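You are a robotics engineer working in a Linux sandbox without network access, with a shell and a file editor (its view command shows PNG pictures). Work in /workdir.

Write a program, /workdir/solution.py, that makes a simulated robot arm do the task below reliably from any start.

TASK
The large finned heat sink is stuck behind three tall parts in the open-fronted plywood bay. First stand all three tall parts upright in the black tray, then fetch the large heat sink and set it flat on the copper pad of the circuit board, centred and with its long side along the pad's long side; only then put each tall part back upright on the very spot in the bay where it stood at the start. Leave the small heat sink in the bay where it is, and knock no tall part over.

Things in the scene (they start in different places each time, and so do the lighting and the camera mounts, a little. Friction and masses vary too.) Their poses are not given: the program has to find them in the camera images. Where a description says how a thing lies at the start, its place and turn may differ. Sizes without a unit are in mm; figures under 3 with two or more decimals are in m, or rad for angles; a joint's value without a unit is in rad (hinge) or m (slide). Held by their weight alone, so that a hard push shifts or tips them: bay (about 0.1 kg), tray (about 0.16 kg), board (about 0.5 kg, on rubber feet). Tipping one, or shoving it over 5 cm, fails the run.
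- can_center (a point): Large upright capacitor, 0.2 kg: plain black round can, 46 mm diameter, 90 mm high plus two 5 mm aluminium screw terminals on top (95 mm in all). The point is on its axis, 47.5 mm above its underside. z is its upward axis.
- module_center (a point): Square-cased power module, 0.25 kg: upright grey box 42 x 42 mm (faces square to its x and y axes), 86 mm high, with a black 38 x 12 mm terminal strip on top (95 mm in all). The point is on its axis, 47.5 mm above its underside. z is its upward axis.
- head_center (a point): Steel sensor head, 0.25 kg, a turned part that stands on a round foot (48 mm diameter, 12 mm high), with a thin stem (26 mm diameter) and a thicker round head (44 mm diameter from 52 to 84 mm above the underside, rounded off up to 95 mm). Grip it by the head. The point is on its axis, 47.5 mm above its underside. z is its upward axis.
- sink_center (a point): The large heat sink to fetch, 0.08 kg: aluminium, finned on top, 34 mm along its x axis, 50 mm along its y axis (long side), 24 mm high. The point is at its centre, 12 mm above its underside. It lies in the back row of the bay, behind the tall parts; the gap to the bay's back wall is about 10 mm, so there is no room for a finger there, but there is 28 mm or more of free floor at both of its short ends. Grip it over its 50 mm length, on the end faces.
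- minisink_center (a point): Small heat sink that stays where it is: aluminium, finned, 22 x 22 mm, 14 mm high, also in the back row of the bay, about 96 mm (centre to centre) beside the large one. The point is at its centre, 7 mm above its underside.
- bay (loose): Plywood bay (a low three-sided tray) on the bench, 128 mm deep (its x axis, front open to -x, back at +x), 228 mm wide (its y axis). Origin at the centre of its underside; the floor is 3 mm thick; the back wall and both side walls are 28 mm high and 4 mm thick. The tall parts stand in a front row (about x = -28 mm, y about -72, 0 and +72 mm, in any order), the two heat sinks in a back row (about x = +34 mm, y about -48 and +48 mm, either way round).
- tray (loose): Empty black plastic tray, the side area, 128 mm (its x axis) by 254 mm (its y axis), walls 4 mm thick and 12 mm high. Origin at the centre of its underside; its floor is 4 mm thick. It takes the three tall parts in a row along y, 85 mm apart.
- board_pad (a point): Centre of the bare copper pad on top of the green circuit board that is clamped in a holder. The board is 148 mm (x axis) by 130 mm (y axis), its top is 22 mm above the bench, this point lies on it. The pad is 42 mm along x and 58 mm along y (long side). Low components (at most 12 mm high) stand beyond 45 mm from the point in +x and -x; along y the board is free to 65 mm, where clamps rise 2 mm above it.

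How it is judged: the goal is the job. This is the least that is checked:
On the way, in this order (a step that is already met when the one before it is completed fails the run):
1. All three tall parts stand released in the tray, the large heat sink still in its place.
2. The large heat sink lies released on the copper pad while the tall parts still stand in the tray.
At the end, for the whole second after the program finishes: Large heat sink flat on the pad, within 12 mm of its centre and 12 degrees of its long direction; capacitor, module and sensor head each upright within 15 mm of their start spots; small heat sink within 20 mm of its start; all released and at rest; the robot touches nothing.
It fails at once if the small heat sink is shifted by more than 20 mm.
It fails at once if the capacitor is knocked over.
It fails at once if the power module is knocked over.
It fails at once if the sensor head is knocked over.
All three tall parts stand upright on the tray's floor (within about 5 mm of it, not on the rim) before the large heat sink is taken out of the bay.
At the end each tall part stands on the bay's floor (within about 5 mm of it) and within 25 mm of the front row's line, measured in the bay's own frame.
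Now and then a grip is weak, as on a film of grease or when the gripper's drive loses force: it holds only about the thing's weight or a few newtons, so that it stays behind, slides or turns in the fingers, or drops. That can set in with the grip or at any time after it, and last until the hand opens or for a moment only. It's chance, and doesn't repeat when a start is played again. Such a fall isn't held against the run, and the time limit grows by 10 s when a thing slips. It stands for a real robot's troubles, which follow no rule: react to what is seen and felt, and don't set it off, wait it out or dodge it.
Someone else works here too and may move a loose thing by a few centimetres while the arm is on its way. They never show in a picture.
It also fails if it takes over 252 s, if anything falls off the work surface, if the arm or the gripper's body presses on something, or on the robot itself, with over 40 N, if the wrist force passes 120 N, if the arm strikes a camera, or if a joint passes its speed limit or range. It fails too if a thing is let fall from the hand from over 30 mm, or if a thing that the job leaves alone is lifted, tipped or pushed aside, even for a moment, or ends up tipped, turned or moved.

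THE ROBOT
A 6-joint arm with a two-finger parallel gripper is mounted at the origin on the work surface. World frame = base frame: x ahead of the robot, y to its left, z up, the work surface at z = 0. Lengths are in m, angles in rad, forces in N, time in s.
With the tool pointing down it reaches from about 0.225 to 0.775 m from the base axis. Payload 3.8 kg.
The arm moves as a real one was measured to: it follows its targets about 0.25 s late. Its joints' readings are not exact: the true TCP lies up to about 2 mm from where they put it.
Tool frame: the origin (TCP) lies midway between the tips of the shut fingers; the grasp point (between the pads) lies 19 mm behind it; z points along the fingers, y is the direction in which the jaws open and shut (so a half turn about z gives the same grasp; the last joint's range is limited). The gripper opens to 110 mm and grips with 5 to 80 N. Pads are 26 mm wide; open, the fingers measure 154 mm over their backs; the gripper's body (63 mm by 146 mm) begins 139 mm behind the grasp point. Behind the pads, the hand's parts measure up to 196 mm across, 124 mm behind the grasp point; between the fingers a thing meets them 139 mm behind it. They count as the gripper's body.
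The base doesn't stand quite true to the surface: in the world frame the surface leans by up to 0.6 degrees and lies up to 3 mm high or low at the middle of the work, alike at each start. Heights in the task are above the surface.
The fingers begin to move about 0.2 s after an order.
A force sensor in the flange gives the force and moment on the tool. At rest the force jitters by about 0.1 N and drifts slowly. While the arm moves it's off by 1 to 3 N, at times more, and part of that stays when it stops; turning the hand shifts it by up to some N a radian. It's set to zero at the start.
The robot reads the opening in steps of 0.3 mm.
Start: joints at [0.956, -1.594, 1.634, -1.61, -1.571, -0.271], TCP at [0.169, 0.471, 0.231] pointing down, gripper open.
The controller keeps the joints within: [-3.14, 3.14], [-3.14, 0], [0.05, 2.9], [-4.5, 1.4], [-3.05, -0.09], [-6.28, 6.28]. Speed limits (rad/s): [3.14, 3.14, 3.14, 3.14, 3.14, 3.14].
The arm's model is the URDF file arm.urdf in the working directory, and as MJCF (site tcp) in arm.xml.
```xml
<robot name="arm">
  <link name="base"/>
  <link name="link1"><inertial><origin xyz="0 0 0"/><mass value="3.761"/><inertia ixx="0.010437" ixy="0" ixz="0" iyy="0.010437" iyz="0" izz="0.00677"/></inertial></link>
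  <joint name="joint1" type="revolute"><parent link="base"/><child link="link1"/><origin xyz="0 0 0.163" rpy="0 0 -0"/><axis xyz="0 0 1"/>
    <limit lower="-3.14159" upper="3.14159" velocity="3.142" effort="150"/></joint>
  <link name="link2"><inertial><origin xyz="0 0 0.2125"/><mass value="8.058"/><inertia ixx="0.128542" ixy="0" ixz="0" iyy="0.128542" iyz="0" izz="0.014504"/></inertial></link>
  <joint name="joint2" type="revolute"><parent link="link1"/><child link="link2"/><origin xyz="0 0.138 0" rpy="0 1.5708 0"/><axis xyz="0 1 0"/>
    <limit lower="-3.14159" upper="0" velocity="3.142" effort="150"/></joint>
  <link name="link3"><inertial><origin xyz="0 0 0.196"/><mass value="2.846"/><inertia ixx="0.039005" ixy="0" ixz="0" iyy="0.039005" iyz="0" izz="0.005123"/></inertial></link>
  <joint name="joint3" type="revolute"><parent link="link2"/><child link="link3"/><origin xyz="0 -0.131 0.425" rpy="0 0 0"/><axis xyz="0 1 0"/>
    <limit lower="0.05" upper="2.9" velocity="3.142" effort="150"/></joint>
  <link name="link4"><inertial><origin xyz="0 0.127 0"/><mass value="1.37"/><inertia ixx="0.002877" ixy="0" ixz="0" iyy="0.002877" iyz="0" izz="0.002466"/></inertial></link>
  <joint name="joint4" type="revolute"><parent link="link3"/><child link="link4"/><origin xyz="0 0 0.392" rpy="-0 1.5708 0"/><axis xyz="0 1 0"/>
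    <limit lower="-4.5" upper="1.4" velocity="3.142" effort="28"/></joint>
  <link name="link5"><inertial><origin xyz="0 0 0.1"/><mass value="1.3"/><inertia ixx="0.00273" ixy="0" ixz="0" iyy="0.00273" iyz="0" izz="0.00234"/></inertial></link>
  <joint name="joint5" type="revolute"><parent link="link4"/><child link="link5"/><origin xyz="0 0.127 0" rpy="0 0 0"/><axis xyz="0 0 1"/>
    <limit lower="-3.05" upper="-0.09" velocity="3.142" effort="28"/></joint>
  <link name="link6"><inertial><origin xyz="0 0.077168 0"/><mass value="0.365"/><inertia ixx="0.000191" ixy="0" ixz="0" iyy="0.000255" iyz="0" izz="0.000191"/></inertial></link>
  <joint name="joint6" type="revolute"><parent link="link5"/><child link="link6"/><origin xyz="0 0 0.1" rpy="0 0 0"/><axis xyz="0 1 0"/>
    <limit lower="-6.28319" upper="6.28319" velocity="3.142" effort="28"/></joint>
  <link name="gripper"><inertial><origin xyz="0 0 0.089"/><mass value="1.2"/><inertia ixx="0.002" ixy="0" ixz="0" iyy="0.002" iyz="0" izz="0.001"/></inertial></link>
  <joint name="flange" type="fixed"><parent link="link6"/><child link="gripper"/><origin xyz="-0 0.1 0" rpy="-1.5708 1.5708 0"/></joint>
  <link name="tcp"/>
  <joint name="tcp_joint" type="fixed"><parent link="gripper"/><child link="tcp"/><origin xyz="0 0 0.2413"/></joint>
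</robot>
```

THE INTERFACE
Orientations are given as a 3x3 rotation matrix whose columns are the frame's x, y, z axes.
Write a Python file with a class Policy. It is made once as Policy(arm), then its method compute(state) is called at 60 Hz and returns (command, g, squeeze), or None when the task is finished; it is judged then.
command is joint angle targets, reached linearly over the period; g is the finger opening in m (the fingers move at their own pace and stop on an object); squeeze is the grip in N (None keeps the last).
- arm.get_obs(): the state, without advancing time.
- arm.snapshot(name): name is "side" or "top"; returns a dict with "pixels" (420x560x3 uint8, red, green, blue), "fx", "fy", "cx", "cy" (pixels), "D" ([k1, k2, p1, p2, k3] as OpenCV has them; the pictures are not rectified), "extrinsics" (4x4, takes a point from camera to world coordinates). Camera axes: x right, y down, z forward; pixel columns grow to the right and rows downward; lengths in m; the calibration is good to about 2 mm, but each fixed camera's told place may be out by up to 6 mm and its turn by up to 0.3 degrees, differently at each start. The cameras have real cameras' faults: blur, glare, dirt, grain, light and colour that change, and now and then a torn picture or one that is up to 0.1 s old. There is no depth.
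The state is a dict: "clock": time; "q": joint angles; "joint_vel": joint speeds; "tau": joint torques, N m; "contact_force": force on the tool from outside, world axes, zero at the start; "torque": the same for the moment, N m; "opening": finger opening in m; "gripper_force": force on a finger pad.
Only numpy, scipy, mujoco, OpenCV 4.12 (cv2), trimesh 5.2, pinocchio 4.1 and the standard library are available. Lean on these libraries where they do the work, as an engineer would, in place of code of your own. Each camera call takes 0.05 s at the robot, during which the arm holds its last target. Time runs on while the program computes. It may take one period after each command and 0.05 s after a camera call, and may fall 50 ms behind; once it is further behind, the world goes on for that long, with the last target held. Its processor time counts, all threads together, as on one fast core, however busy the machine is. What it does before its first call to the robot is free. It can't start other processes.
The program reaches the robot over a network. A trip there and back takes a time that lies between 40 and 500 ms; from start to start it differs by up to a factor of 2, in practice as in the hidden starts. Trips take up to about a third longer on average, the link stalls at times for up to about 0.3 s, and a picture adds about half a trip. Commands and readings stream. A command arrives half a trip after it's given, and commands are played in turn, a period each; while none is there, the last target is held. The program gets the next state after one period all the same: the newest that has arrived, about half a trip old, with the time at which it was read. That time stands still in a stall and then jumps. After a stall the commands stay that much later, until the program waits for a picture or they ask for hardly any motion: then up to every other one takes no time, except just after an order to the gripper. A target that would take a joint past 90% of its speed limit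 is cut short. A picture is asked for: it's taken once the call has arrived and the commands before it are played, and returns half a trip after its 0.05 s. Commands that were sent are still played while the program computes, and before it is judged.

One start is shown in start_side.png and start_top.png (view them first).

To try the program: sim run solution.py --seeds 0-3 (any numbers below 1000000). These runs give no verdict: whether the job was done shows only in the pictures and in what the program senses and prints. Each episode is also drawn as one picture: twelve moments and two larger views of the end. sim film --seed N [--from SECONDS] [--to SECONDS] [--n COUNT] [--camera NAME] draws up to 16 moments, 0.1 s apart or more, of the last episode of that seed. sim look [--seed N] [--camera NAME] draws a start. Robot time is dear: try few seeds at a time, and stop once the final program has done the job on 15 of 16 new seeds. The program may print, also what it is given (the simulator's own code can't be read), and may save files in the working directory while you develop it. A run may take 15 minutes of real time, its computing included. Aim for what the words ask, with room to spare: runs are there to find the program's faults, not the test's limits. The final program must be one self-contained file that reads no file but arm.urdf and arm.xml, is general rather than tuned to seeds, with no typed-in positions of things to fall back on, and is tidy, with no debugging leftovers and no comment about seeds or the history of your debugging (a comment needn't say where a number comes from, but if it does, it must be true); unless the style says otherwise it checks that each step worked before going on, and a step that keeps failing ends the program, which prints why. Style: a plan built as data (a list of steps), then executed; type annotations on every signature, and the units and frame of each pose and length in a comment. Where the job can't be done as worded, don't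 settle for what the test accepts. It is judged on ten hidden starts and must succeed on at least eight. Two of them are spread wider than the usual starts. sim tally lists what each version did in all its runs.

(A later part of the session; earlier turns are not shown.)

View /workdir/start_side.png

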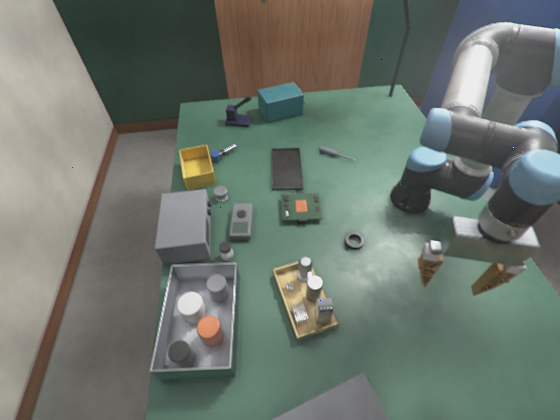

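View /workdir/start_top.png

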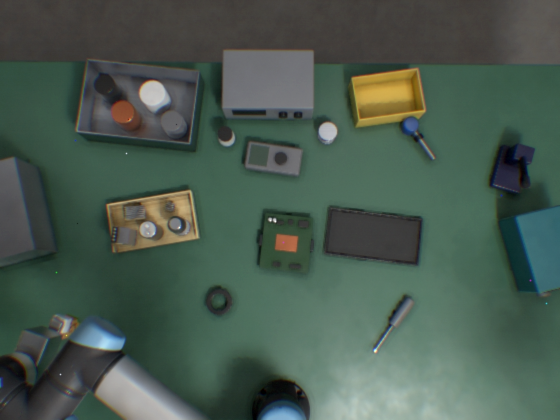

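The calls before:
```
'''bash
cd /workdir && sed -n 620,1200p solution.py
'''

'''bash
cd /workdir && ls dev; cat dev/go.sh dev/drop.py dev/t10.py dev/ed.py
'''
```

```text

    def forward(self, q: Array) -> Array:
        """Tool pose at joint angles q (rad)."""
        self.data.qpos[:] = q
        mujoco.mj_kinematics(self.model, self.data)
        return frame(self.data.site_xpos[0], self.data.site_xmat[0].reshape(3, 3))

    def inverse(self, tool: Array, q: Array) -> Array:
        """Joint angles (rad) near q that give the tool pose."""
        jacobian = np.zeros((6, 6))
        for _ in range(30):
            now = self.forward(q)
            miss = np.r_[tool[:3, 3] - now[:3, 3], cv2.Rodrigues(tool[:3, :3] @ now[:3, :3].T)[0][:, 0]]
            if np.abs(miss).max() < 2e-5:
                break
            mujoco.mj_comPos(self.model, self.data)
            mujoco.mj_jacSite(self.model, self.data, jacobian[:3], jacobian[3:], 0)
            q = q + np.linalg.solve(jacobian.T @ jacobian + 1e-5 * np.eye(6), jacobian.T @ miss)
        low, high = self.model.jnt_range.T
        if np.abs(miss).max() > 1e-3 or np.any(q < low) or np.any(q > high):
            raise Failure(f"the arm cannot reach {tool[:3, 3].round(3)}")
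        return q

    @property
    def target(self) -> Array:
        """The commanded tool pose."""
        return self.forward(self.q)

    @property
    def tool(self) -> Array:
        """The tool pose as last read."""
        return self.forward(self.state["q"])

    def wait(self, until: Callable[[], bool], timeout: float) -> Action:
        """Hold still until a condition is met or the timeout (s) is over; returns which."""
        for _ in range(round(timeout * RATE)):
            if until():
                return True
            yield
        return until()

    def pause(self, duration: float) -> Action:
        """Hold still for a duration (s)."""
        yield from self.wait(lambda: False, duration)

    def settle(self, within: float = 0.001, stop: Callable[[], bool] = lambda: False) -> Action:
        """Wait until the TCP is within a distance (m) of its target; returns False if stop() came first."""
        goal = self.target[:3, 3]
        yield from self.wait(lambda: stop() or np.linalg.norm(self.tool[:3, 3] - goal) < within, 2.0)
        return not stop()

    def move(self, tools: Sequence[Array], speed: float, ramp: float = 0.5,
             stop: Callable[[], bool] = lambda: False) -> Action:
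        """Go through tool poses at a speed (m/s), with starts, corners and the end smoothed over
        ramp (s). Returns False if stop() broke it off."""
        spin = 1.1  # rad/s
        tools = np.array([self.target, *tools])
        rotations = Rotation.from_matrix(tools[:, :3, :3])
        legs = np.maximum(np.linalg.norm(np.diff(tools[:, :3, 3], axis=0), axis=1) / speed,
                          (rotations[1:] * rotations[:-1].inv()).magnitude() / spin)
        knots = np.r_[0.0, np.cumsum(legs + 1e-4)]  # s
        window = np.hanning(round(ramp * RATE) + 2)[1:-1]
        clock = np.clip(np.arange(1 - len(window), knots[-1] * RATE + len(window) + 1) / RATE, 0, knots[-1])
        raw = [np.interp(clock, knots, axis) for axis in tools[:, :3, 3].T] + [clock]
        *path, clock = [np.convolve(series, window / window.sum(), "valid") for series in raw]
        path = np.transpose(path)
        path[:, :2] *= np.maximum(1.0, REACH[0] / np.linalg.norm(path[:, :2], axis=1, keepdims=True))  # skirt the base
        turns = Slerp(knots, rotations)(np.clip(clock, 0, knots[-1])).as_matrix()
        for position, rot in zip(path, turns):
            if stop():
                return False
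            self.q = self.inverse(frame(position, rot), self.q)
            yield
        return True

    def feeler(self, force: float) -> Callable[[], bool]:
        """A test for whether something pushes the tool up by a force (N) more than it does now."""
        idle = self.state["contact_force"][2]
        return lambda: self.state["contact_force"][2] - idle > force

    def lower(self, z: float, speed: float, touched: Callable[[], bool], ramp: float = 0.4,
              within: float = 0.001) -> Action:
        """Go straight down to within a distance (m) of world z (m) at a speed (m/s). If touched()
        on the way, take the pressure off and return True."""
        goal = at_height(self.target, z)
        if (yield from self.move([goal], speed, ramp, touched)) and (yield from self.settle(within, touched)):
            return False
        yield from self.move([at_height(goal, self.tool[2, 3] + 0.0003)], 0.2, 0.05)
        return True

    def fingers(self, opening: float, speed: float) -> Action:
        """Run the finger target to an opening (m) at a speed (m/s)."""
        periods = int(abs(opening - self.opening) / speed * RATE) + 2
        for self.opening in np.linspace(self.opening, opening, periods)[1:]:
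            yield

    def view(self, camera: str, shots: int = 1) -> View:
        """Take a picture (the median of several, if asked) with the arm where it is."""
        taken = [self.arm.snapshot(camera) for _ in range(shots)]
        shot = dict(taken[0], pixels=np.median([one["pixels"] for one in taken], axis=0).astype(np.uint8))
        self.state = self.arm.get_obs()
        robot = [(hand_shape(self.state["opening"]), self.tool)]
        robot += [(solids, frame(self.data.body(link).xpos, self.data.body(link).xmat.reshape(3, 3)))
                  for link, solids in LINKS.items()]
        return View(camera, shot, robot, self.corrections[camera])


# ------------------------------------------------------------------ the job

@dataclass(frozen=True)
class Step:
    """Bring a thing to a spot of a station."""
    thing: str
    station: str
    spot: Array        # pose of the thing's underside in the station's frame
    tolerance: float   # m, horizontal: how near the spot it has to be seen afterwards


def make_plan(scene: Scene) -> list[Step]:
    """The whole job, from where the things stand at the start."""
    homes = {name: scene.within("bay", scene.poses[name]) for name in TALL}  # bay frame
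    row = sorted(TALL, key=lambda name: -homes[name][1, 3])  # the side camera's nearest first
    slots = [frame([0.0, y, FLOOR["tray"]]) for y in (-0.083, 0.0, 0.083)]  # m, tray frame
    return [*(Step(name, "tray", slot, 0.012) for name, slot in zip(row, slots)),
            Step("sink", "board", frame([0.0, 0.0, FLOOR["board"]]), 0.008),
            *(Step(name, "bay", homes[name], 0.009) for name in reversed(row))]


class Policy:
    """Runs the job, one command per call."""

    def __init__(self, arm: Any) -> None:
        self.robot = Robot(arm)
        self.scene = Scene()
        self.first_view: View | None = None   # the top camera's, at the start
        self.surveyed: dict[str, View] = {}   # the last survey's views, by camera
        self.sighted: dict[str, Array] = {}   # each thing's world pose as last seen
        self.park = np.eye(4)                 # tool pose at the start, out of the cameras' way
        self.held: str | None = None
        self.in_hand = np.eye(4)              # pose of the held thing in the tool frame
        self.grip_width = 0.0                 # m, the opening at which it was gripped
        self.weakened = False                 # whether this grip's force has sagged at any time
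        self.job = self.run()

    def compute(self, state: dict[str, Any]) -> tuple[Array, float, float] | None:
        self.robot.state = state
        if self.held and state["gripper_force"] < 0.6 * SQUEEZE:
            self.weakened = True
        try:
            next(self.job)
        except StopIteration:
            return None
        except Failure as failure:
            self.report(f"stopped: {failure}")
            return None
        return self.robot.q, float(self.robot.opening), SQUEEZE

    def report(self, text: str) -> None:
        print(f"[{self.robot.state['clock']:5.1f} s] {text}")

    def run(self) -> Action:
        self.robot.q = np.array(self.robot.state["q"])
        self.park = self.robot.target
        yield from self.get_bearings()
        plan = make_plan(self.scene)
        yield from self.withdraw(self.scene.poses[plan[0].thing][1, 3])
        self.survey()
        for index, step in enumerate(plan):
            following = plan[min(index + 1, len(plan) - 1)]
            yield from self.execute(step, following)
            for earlier in {done.thing: done for done in plan[:index + 1]}.values():
                if not self.achieved(earlier, 0.003):
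                    self.report(f"the {earlier.thing} is no longer where it was put")
                    yield from self.execute(earlier, following)
        yield from self.robot.settle()
        self.report("done")

    def execute(self, step: Step, following: Step) -> Action:
        """Carry out one step, and repeat it until the pictures show that it has worked."""
        name, lost = step.thing, False
        for _ in range(ATTEMPTS):
            try:
                if lost:
                    yield from self.recover(name)
                if not (lost and self.achieved(step)):
                    yield from self.pick(name)
                    yield from self.place(step)
                    yield from self.withdraw(self.scene.poses[following.thing][1, 3])
                    if name not in self.survey():
                        raise Setback("it is not seen where it was set down")
            except Setback as setback:
                self.report(f"{name}: {setback}")
                lost = True
                continue
            miss = apart(self.sighted[name], self.goal(step))
            self.report(f"the {name} is seen {miss * 1000:.1f} mm from its spot on the {step.station}")
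            if self.achieved(step):
                return
            self.scene.poses[name], lost = self.sighted[name], False
        raise Failure(f"the {name} could not be brought to the {step.station} in {ATTEMPTS} attempts")

    def goal(self, step: Step) -> Array:
        """World pose of the step's spot."""
        pose = self.scene.poses[step.station] @ step.spot
        return at_height(pose, self.scene.floor_under(pose))

    def achieved(self, step: Step, slack: float = 0.0) -> bool:
        """Whether the thing was last seen on its spot, allowing a slack (m) beyond the step's tolerance."""
        pose, goal = self.sighted[step.thing], self.goal(step)
        askew = abs(nearest(yaw_of(pose) - yaw_of(goal), 0.0, np.pi)) if step.thing == "sink" else 0.0
        return upright(pose) and apart(pose, goal) < step.tolerance + slack and askew < np.radians(9)

    # -------------------------------------------------------------- looking

    def get_bearings(self) -> Action:
        """Calibrate the top camera on the hand, shown to it at three places, and the side camera on
        the stations as the top camera places them; then find the things."""
        robot, scene = self.robot, self.scene
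        top, side = robot.view("top", 3), robot.view("side")
        robot.opening = 0.07
        sightings = []
        for bearing in (0.5, 0.0, -0.5):  # rad about the base axis
            outward = turn("z", bearing)
            tilted = outward @ turn("y", -0.9) @ pointing_down((0, 0, 0), np.pi / 2)[:3, :3]
            yield from robot.move([frame(outward @ [0.6, 0.0, 0.16], tilted)], 0.4)  # m out and up
            yield from robot.settle(0.001)
            view = robot.view("top")
            sightings.append((view, view.outline(view.robot[0], view.robot[1:])[0]))
        robot.corrections["top"] = calibrate(sightings, 1.0)
        top.correct(robot.corrections["top"])
        scene.find_stations(top)
        edges = [side.outline(station, side.robot)[0] for station in scene.others()]
        robot.corrections["side"] = calibrate([(side, np.concatenate(edges))], 0.5)
        scene.find_contents([top, side])
        self.first_view, self.sighted = top, dict(scene.poses)

    def look(self, *cameras: str) -> list[View]:
        """Take pictures, noting where the held thing hangs in them."""
        views = [self.robot.view(camera) for camera in cameras]
        if self.held:
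            self.scene.poses[self.held] = self.robot.tool @ self.in_hand
        return views

    def withdraw(self, towards: float) -> Action:
        """Draw the arm back from the stations, on the way towards a world y (m)."""
        robot = self.robot
        height = max(TRAVEL_Z + 0.02, robot.target[2, 3])  # m, world
        front = min(self.scene.poses[station][0, 3] for station in STATIONS)  # m, world x
        x = np.clip(front - 0.21, REACH[0] + 0.015, 0.28)  # m, world: the arm then hides no station from above
        lookout = pointing_down((x, np.clip(towards, -0.3, 0.3), height), np.pi)
        if self.held:
            lookout[:3, :3] = robot.target[:3, :3]
        yield from robot.move([lookout], CARRY_SPEED if self.held else 0.44)

    def survey(self, missing: str | None = None) -> set[str]:
        """Bring the poses of all things but the missing one up to date; returns those that were seen.
        Anything unexpected is looked at again, since a picture may be faulty."""
        scene, seen = self.scene, set()
        names = [name for name in (*STATIONS, *TALL, "sink") if name not in (self.held, missing)]
        for _ in range(3):
            views, settled = self.look("top", "side"), True
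            self.surveyed = {view.camera: view for view in views}
            for name in names:
                fit = scene.follow(name, views)
                if not scene.convincing(name, fit):
                    settled = False
                    continue
                seen.add(name)
                self.sighted[name] = fit.pose
                moved = apart(fit.pose, scene.poses[name]) > (0.005 if name in STATIONS else 0.009)  # m
                if moved or name in STATIONS:  # otherwise, where the hand put a thing is known better
                    scene.update(name, fit.pose)
                settled = settled and not moved
            if settled:
                break
        return seen

    def undisturbed(self, names: Iterable[str | None], *cameras: str) -> bool:
        """Whether the things are still where the last survey saw them, judged from under the arm."""
        pairs = [(self.surveyed[view.camera], view) for view in self.look(*cameras)]
        moved = [name for name in names if name and self.scene.drift(name, pairs) > 0.008]  # m
        if moved:
            self.report(f"seems to have been moved: {', '.join(moved)}")
        return not moved

    # -------------------------------------------------------------- handling

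    def grasp_for(self, name: str, pose: Array) -> Array:
        """Tool pose that grips an upright thing at a world pose. Tall parts are gripped across their row."""
        station = self.scene.station_under(pose)
        jaw = yaw_of(self.scene.poses[station]) if station else 0.0
        if name == "module":
            jaw = nearest(yaw_of(pose), jaw, np.pi / 2)
        elif name == "sink":
            jaw = yaw_of(pose) + np.pi / 2
        return pointing_down(pose[:3, 3] + [0, 0, TIP_HEIGHT[name]], jaw)

    def clearance(self, name: str) -> float:
        """Gap (m) to leave between each open finger and the thing."""
        if name != "sink":
            return 0.016
        finger = 0.020  # m, its thickness up to the height of the bay's wall
        if self.scene.station_under(self.scene.poses[name]) != "bay":
            return 0.010
        to_wall = 0.110 - abs(self.scene.within("bay", self.scene.poses[name])[1, 3]) - WIDTH[name] / 2  # m, bay y
        return float(np.clip((to_wall - finger) / 2, 0.005, 0.008))

    def pick(self, name: str) -> Action:
        """Grip the thing and lift it to carrying height."""
        robot, scene = self.robot, self.scene
        grasp = self.grasp_for(name, scene.poses[name])
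        robot.opening = WIDTH[name] + 2 * self.clearance(name)
        yield from robot.move([at_height(grasp, TRAVEL_Z)], 0.35)
        if not self.undisturbed([scene.station_under(grasp), name], "side"):
            raise Setback("looking again before gripping it")
        touched, blocked = robot.feeler(7.0), False
        if name == "sink":  # the gaps are narrow: try them a little way first
            blocked = yield from robot.lower(scene.poses[name][2, 3] + 0.020, 0.11, touched)
        blocked = blocked or (yield from robot.lower(grasp[2, 3], 0.08, touched, within=0.003))
        if blocked:
            yield from robot.move([at_height(grasp, TRAVEL_Z)], 0.12)
            raise Setback("the fingers met something on the way down")

        yield from self.grip(name)
        yield from robot.move([at_height(grasp, CARRY_Z[name] + TIP_HEIGHT[name])], 0.1, 0.5)
        yield from robot.settle(0.003)
        if self.weakened:  # if it stayed behind, the fingers need a moment to shut over it
            yield from robot.wait(self.slipped, 0.3)
        yield from self.check_grip()
        if self.weakened:
            yield from robot.lower(grasp[2, 3] + HOVER[name], 0.03, robot.feeler(4.5))
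            yield from self.set_down(name, grasp)
            yield from self.let_go(name)
            raise Setback("the grip was weak, so it was put back")

    def grip(self, name: str) -> Action:
        """Shut the fingers on the thing, and check that they have it."""
        robot = self.robot
        yield from robot.fingers(WIDTH[name] - 0.012, 0.08)
        yield from robot.wait(lambda: robot.state["gripper_force"] > 0.5 * SQUEEZE, 1.5)
        yield from robot.pause(0.1)
        self.grip_width = robot.state["opening"]
        if abs(self.grip_width - WIDTH[name] + 0.001) > 0.005:  # the pads give a little
            yield from self.let_go(name)
            raise Setback(f"the fingers shut to {self.grip_width * 1000:.0f} mm")
        self.held, self.weakened = name, False
        self.in_hand = np.linalg.inv(robot.target) @ self.scene.poses[name]

    def slipped(self) -> bool:
        """Whether the fingers have shut further than the held thing allows."""
        return self.robot.state["opening"] < self.grip_width - 0.005

    def check_grip(self) -> Action:
        """If the held thing is gone, free the hand and break off the attempt."""
        if self.slipped():
            name = self.held
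            pose = self.robot.tool @ self.in_hand
            self.scene.poses[name] = at_height(pose, self.scene.floor_under(pose))
            yield from self.let_go(name)
            raise Setback("it slipped out of the fingers")

    def loosen(self, opening: float) -> Action:
        """Open the fingers to an opening (m), and check that they have."""
        robot, self.held = self.robot, None
        yield from robot.fingers(opening, 0.1)
        if not (yield from robot.wait(lambda: robot.state["opening"] > opening - 0.005, 2.5)):
            raise Failure("the fingers do not open")

    def let_go(self, name: str) -> Action:
        """Open the fingers and rise clear of the tall parts."""
        robot = self.robot
        yield from self.loosen(WIDTH[name] + 2 * self.clearance(name))
        yield from robot.move([at_height(robot.target, max(TRAVEL_Z, robot.target[2, 3]))], 0.16, 0.4)

    def route(self, start: Array, end: Array) -> list[Array]:
        """Tool poses that take the held thing from start to end, round the standing tall parts
        if there is a way in front of them, otherwise over them. The large heat sink also keeps
        from passing over the small one, which it could fall on."""
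        avoid = [*TALL, "minisink"] if self.held == "sink" else [name for name in TALL if name != self.held]
        standing = np.array([self.scene.poses[name][:2, 3] for name in avoid])  # m, world

        def ahead(tool: Array) -> Array:
            """The tool pose drawn out of its row, into the lane."""
            station = self.scene.station_under(tool)
            heading = yaw_of(self.scene.poses[station]) if station else 0.0
            return shifted(tool, (-LANE * np.cos(heading), -LANE * np.sin(heading), 0.0))

        def room(tools: list[Array]) -> float:
            """The least horizontal distance (m) from a way through tool poses to a thing to avoid."""
            spots = np.concatenate([np.linspace(a[:2, 3], b[:2, 3], 60) for a, b in itertools.pairwise(tools)])
            return float(np.linalg.norm(spots[:, None] - standing, axis=-1).min())

        out, back = ahead(start), ahead(end)
        front = min(out[0, 3], back[0, 3], standing[:, 0].min() - LANE)  # m, world x
        corners = [shifted(tool, (front - tool[0, 3], 0.0, 0.0)) for tool in (out, back)]
        for lead, lane, tail in (([], [start, end], []), ([start], [out, end], []), ([], [start, back], [end]),
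                                 ([start], [out, back], [end]), ([start], [out, *corners, back], [end])):
            way = [*lead, *lane, *tail]
            reachable = all(np.hypot(*tool[:2, 3]) > REACH[0] for tool in way[1:-1])
            if reachable and room(lane) > 0.085 and room(way) > 0.058:
                return way[1:]
        over = TRAVEL_Z + TIP_HEIGHT[self.held]  # m, world z
        return [at_height(start, over), at_height(end, over), end]

    def carry(self, tools: list[Array]) -> Action:
        """Take the held thing through tool poses, watching the grip."""
        far = apart(self.robot.target, tools[-1]) > 0.15
        yield from self.robot.move(tools, CARRY_SPEED if far else 0.13, 0.7, self.slipped)
        yield from self.check_grip()

    def approach(self, step: Step, release: Array) -> Action:
        """Carry the held thing to just above the tool pose of its release. Returns False if the
        station is seen to have moved, before entering a row of tall parts or on arrival."""
        name = step.thing
        *way, above = self.route(self.robot.target, at_height(release, CARRY_Z[name] + TIP_HEIGHT[name]))
        if way and abs(apart(way[-1], above) - LANE) < 0.001:
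            yield from self.carry(way)
            way = []
            if not self.undisturbed([step.station], "top"):
                return False
        yield from self.carry([*way, above])
        yield from self.carry([at_height(release, release[2, 3] + HOVER[name])])
        return self.undisturbed([step.station], "side", "top")

    def place(self, step: Step) -> Action:
        """Bring the held thing to the step's spot and leave it there."""
        robot, name = self.robot, step.thing
        for _ in range(ATTEMPTS):
            release = self.grasp_for(name, self.goal(step))
            if (yield from self.approach(step, release)):
                yield from self.set_down(name, release)
                yield from self.let_go(name)
                return
            yield from self.carry([at_height(robot.target, TRAVEL_Z + TIP_HEIGHT[name])])
            yield from self.withdraw(release[1, 3])
            self.survey()
        raise Failure(f"the {step.station} does not stay in place")

    def set_down(self, name: str, release: Array) -> Action:
        """Lower the held thing until it is felt to stand, at about the tool pose of its release."""
        robot, floor = self.robot, release[2, 3]  # m, world z of the TCP when the thing stands
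        yield from self.check_grip()
        touched = robot.feeler(4.5)
        sound = not self.weakened and robot.state["opening"] > self.grip_width - 0.001
        landed = yield from robot.lower(floor - 0.001, 0.05 if sound else 0.012, touched, 0.7, 0.0004)
        early = robot.target[2, 3] > floor + 0.004
        if landed and early:  # it hung low and was pushed up in the fingers: find the floor again, slowly
            yield from robot.pause(0.8)
        if early or not landed:
            landed = yield from robot.lower(floor - 0.006, 0.007, touched, 0.1)
        self.scene.poses[name] = release @ self.in_hand
        if not landed:
            yield from self.let_go(name)
            raise Setback("it was not felt to land")

    # -------------------------------------------------------------- after a setback

    def recover(self, name: str) -> Action:
        """Take the arm out of the cameras' way, find the thing again, and stand it up if it has fallen over."""
        yield from self.robot.move([at_height(self.robot.target, TRAVEL_Z + 0.03), self.park], 0.4)
        self.find_again(name)
        if not upright(self.scene.poses[name]):
            self.report(f"the {name} lies on its side; standing it up")
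            yield from self.stand_up(name)
            yield from self.withdraw(0.0)
            self.find_again(name)
            if not upright(self.scene.poses[name]):
                raise Setback("it fell over again")
            if name == "can" and not self.lid_on_top():
                raise Failure("the can stands upside down")

    def lid_on_top(self) -> bool:
        """Whether the side camera sees the standing can's top brighter than its black body."""
        lid, body = (self.surveyed["side"].colours(apply(self.scene.poses["can"], points)[None])[..., 0].mean()
                     for points in (TOPS["can"][0], TOPS["can"][0] * [1, 1, 0.2]))
        return bool(lid > body + 0.2)

    def find_again(self, name: str) -> None:
        """Search for the thing. A faint fit will do if it is just where the thing was last felt."""
        self.survey(name)
        fit = self.scene.search(name, list(self.surveyed.values()), self.first_view)
        as_felt = fit.score > 0.25 and upright(fit.pose) and apart(fit.pose, self.scene.poses[name]) < 0.01
        if not (as_felt or self.scene.convincing(name, fit)):
            raise Failure(f"the {name} is not to be seen near where it was last felt")
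        self.scene.poses[name] = self.sighted[name] = fit.pose

    def stand_up(self, name: str) -> Action:
        """Bring a lying part to the open bench by the parking place, where the hand has room to
        lean either way. There, grip it leaning one way and set it down leaning the other."""
        robot, scene, lying = self.robot, self.scene, self.scene.poses[name]
        along = lying[:3, 2]
        across = np.cross([0.0, 0.0, 1.0], along)
        # The grasp point lies a little above the part's axis, so that the fingertips clear the floor.
        tip = apply(lying, [0, 0, TIP_HEIGHT[name] + GRASP_DEPTH]) + [0, 0, 0.007 - GRASP_DEPTH]  # m, world
        grasp = frame(tip, np.c_[-along, across, [0, 0, -1]])
        fingers = tip[:2] + np.linspace(-0.075, 0.075, 16)[:, None] * across[:2]  # m, world: the hand's span
        crowded = any(np.linalg.norm(fingers - scene.poses[other][:2, 3], axis=1).min() < 0.04
                      for other in TALL if other != name)
        if crowded or not REACH[0] < np.hypot(*tip[:2]) < REACH[1]:
            raise Failure(f"the {name} lies where the hand cannot get at it")

        robot.opening = WIDTH[name] + 0.024
        yield from robot.move([at_height(grasp, TRAVEL_Z + 0.03), at_height(grasp, TRAVEL_Z)], 0.3)
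        yield from robot.lower(tip[2] + 0.04, 0.08, lambda: False, within=0.003)
        if (yield from robot.lower(tip[2], 0.012, robot.feeler(5.0))):
            yield from self.let_go(name)
            raise Setback("the fingers met something on the way down")
        yield from self.grip(name)

        x, y = 0.55 * self.park[:2, 3] / np.hypot(*self.park[:2, 3])  # m, world
        rest = frame([x, y, bench_height(x, y) + tip[2] - scene.floor_under(lying)], self.park[:3, :3])
        yield from self.carry([at_height(grasp, TRAVEL_Z), at_height(rest, TRAVEL_Z), at_height(rest, 0.03)])
        yield from self.set_down(name, rest)
        yield from self.loosen(WIDTH[name] + 0.008)
        yield from robot.move([swung(rest, np.pi / 4)], 0.1)
        yield from robot.settle()
        yield from self.grip(name)

        righted = swung(robot.target, -np.pi / 2)
        release = at_height(righted, righted[2, 3] - (righted @ self.in_hand)[2, 3] + bench_height(x, y))
        high = release[2, 3] + 0.035  # m, world z: the part swings clear of the bench
        yield from self.carry([at_height(robot.target, high)])
        yield from self.carry([at_height(release, high)])
        yield from self.set_down(name, release)
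        yield from self.let_go(name)
```

```text
a.png
b.png
cap.log
capture.py
dbg.py
drop.py
dv.py
dv2.py
ed.py
exp1.py
exp2.log
exp2.py
exp3.py
f1.log
fith.py
fith2.py
go.sh
hook.py
last.log
late.py
lg.py
o4
o9
p_vision.py
rect.py
side.png
st.py
t1.py
t10.py
t2.py
t3.py
t4.py
t5.py
t6.py
t7.py
t8.py
t9.py
top.png
v1.py
z.py
cd /workdir; cat solution.py dev/hook.py $2 > dev/dbg.py; sim run dev/dbg.py --seeds $1 > dev/last.log 2>&1; cat dev/last.log
python - <<'X'
import re,os
for s,f in re.findall(r'seed (\d+): (?:(?!\nseed \d+: ).)*?ID (\S+)',open('dev/last.log').read(),re.S):
    if os.path.exists(f'data/run_{f}.pkl'): os.rename(f'data/run_{f}.pkl',f'data/r{s}.pkl')
X

_Q=Policy
class Policy(_Q):
    rng=np.random.default_rng(); cnt=0; was=None; when=1e9; did=()
    def compute(s,st):
        r=super().compute(st)
        if s.held and not s.was:
            s.cnt=0; s.when=1e9 if s.held in s.did else int(s.rng.uniform(2.3,3.6)*60); s.did=s.did+(s.held,)
        s.was=s.held; s.cnt+=1
        if r and s.when<=s.cnt<s.when+24:
            if s.cnt==s.when: print('FORCED DROP',round(st['clock'],1),s.held,s.robot.tool[:3,3].round(3))
            r=(r[0],WIDTH[s.held or 'can']+.003,r[2])
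        return r
from t2 import *
for s in range(2,12):
    log,shots,msgs=pickle.load(open(f'data/r{s}.pkl','rb'))
    sv=[(a,b) for a,b in zip(shots,shots[1:]) if a[0]=='top' and b[0]=='side' and a[3] and abs(R.forward(a[2]['q'])[0,3]-.27)<.035]
    ts=[l for l in log if l[3]=='sink'][0][0]['clock']; xs=[x for x in sv if x[0][2]['clock']<ts][-1]
    V=[mk(x[0],x[1],x[2],x[4][x[0]]) for x in xs]; first=mk('top',shots[0][1],shots[0][2],xs[0][4]['top']); out=[]
    for n,off in (('sink',0),('sink',.1),('can',0),('module',0),('head',.1)):
        sc=Scene(); sc.poses=dict(xs[0][3]); sc.first_scores={n:.55}; P=sc.poses[n]; sc.poses[n]=shifted(P,(-off,0,0)); f=sc.search(n,V,first); out.append('%s %.2f %.0f %s'%(n,f.score,apart(f.pose,P)*1e3,'' if upright(f.pose) else 'LYING'))
    print(s,' | '.join(out))
class Ed:
    def __init__(s,f='solution.py'): s.f=f; s.t=open(f).read()
    def rep(s,a,b):
        assert s.t.count(a)==1,(s.t.count(a),a); s.t=s.t.replace(a,b)
    def between(s,a,b,new):
        i=s.t.index(a); j=s.t.index(b,i); s.t=s.t[:i]+new+s.t[j:]
    def save(s): open(s.f,'w').write(s.t)
```

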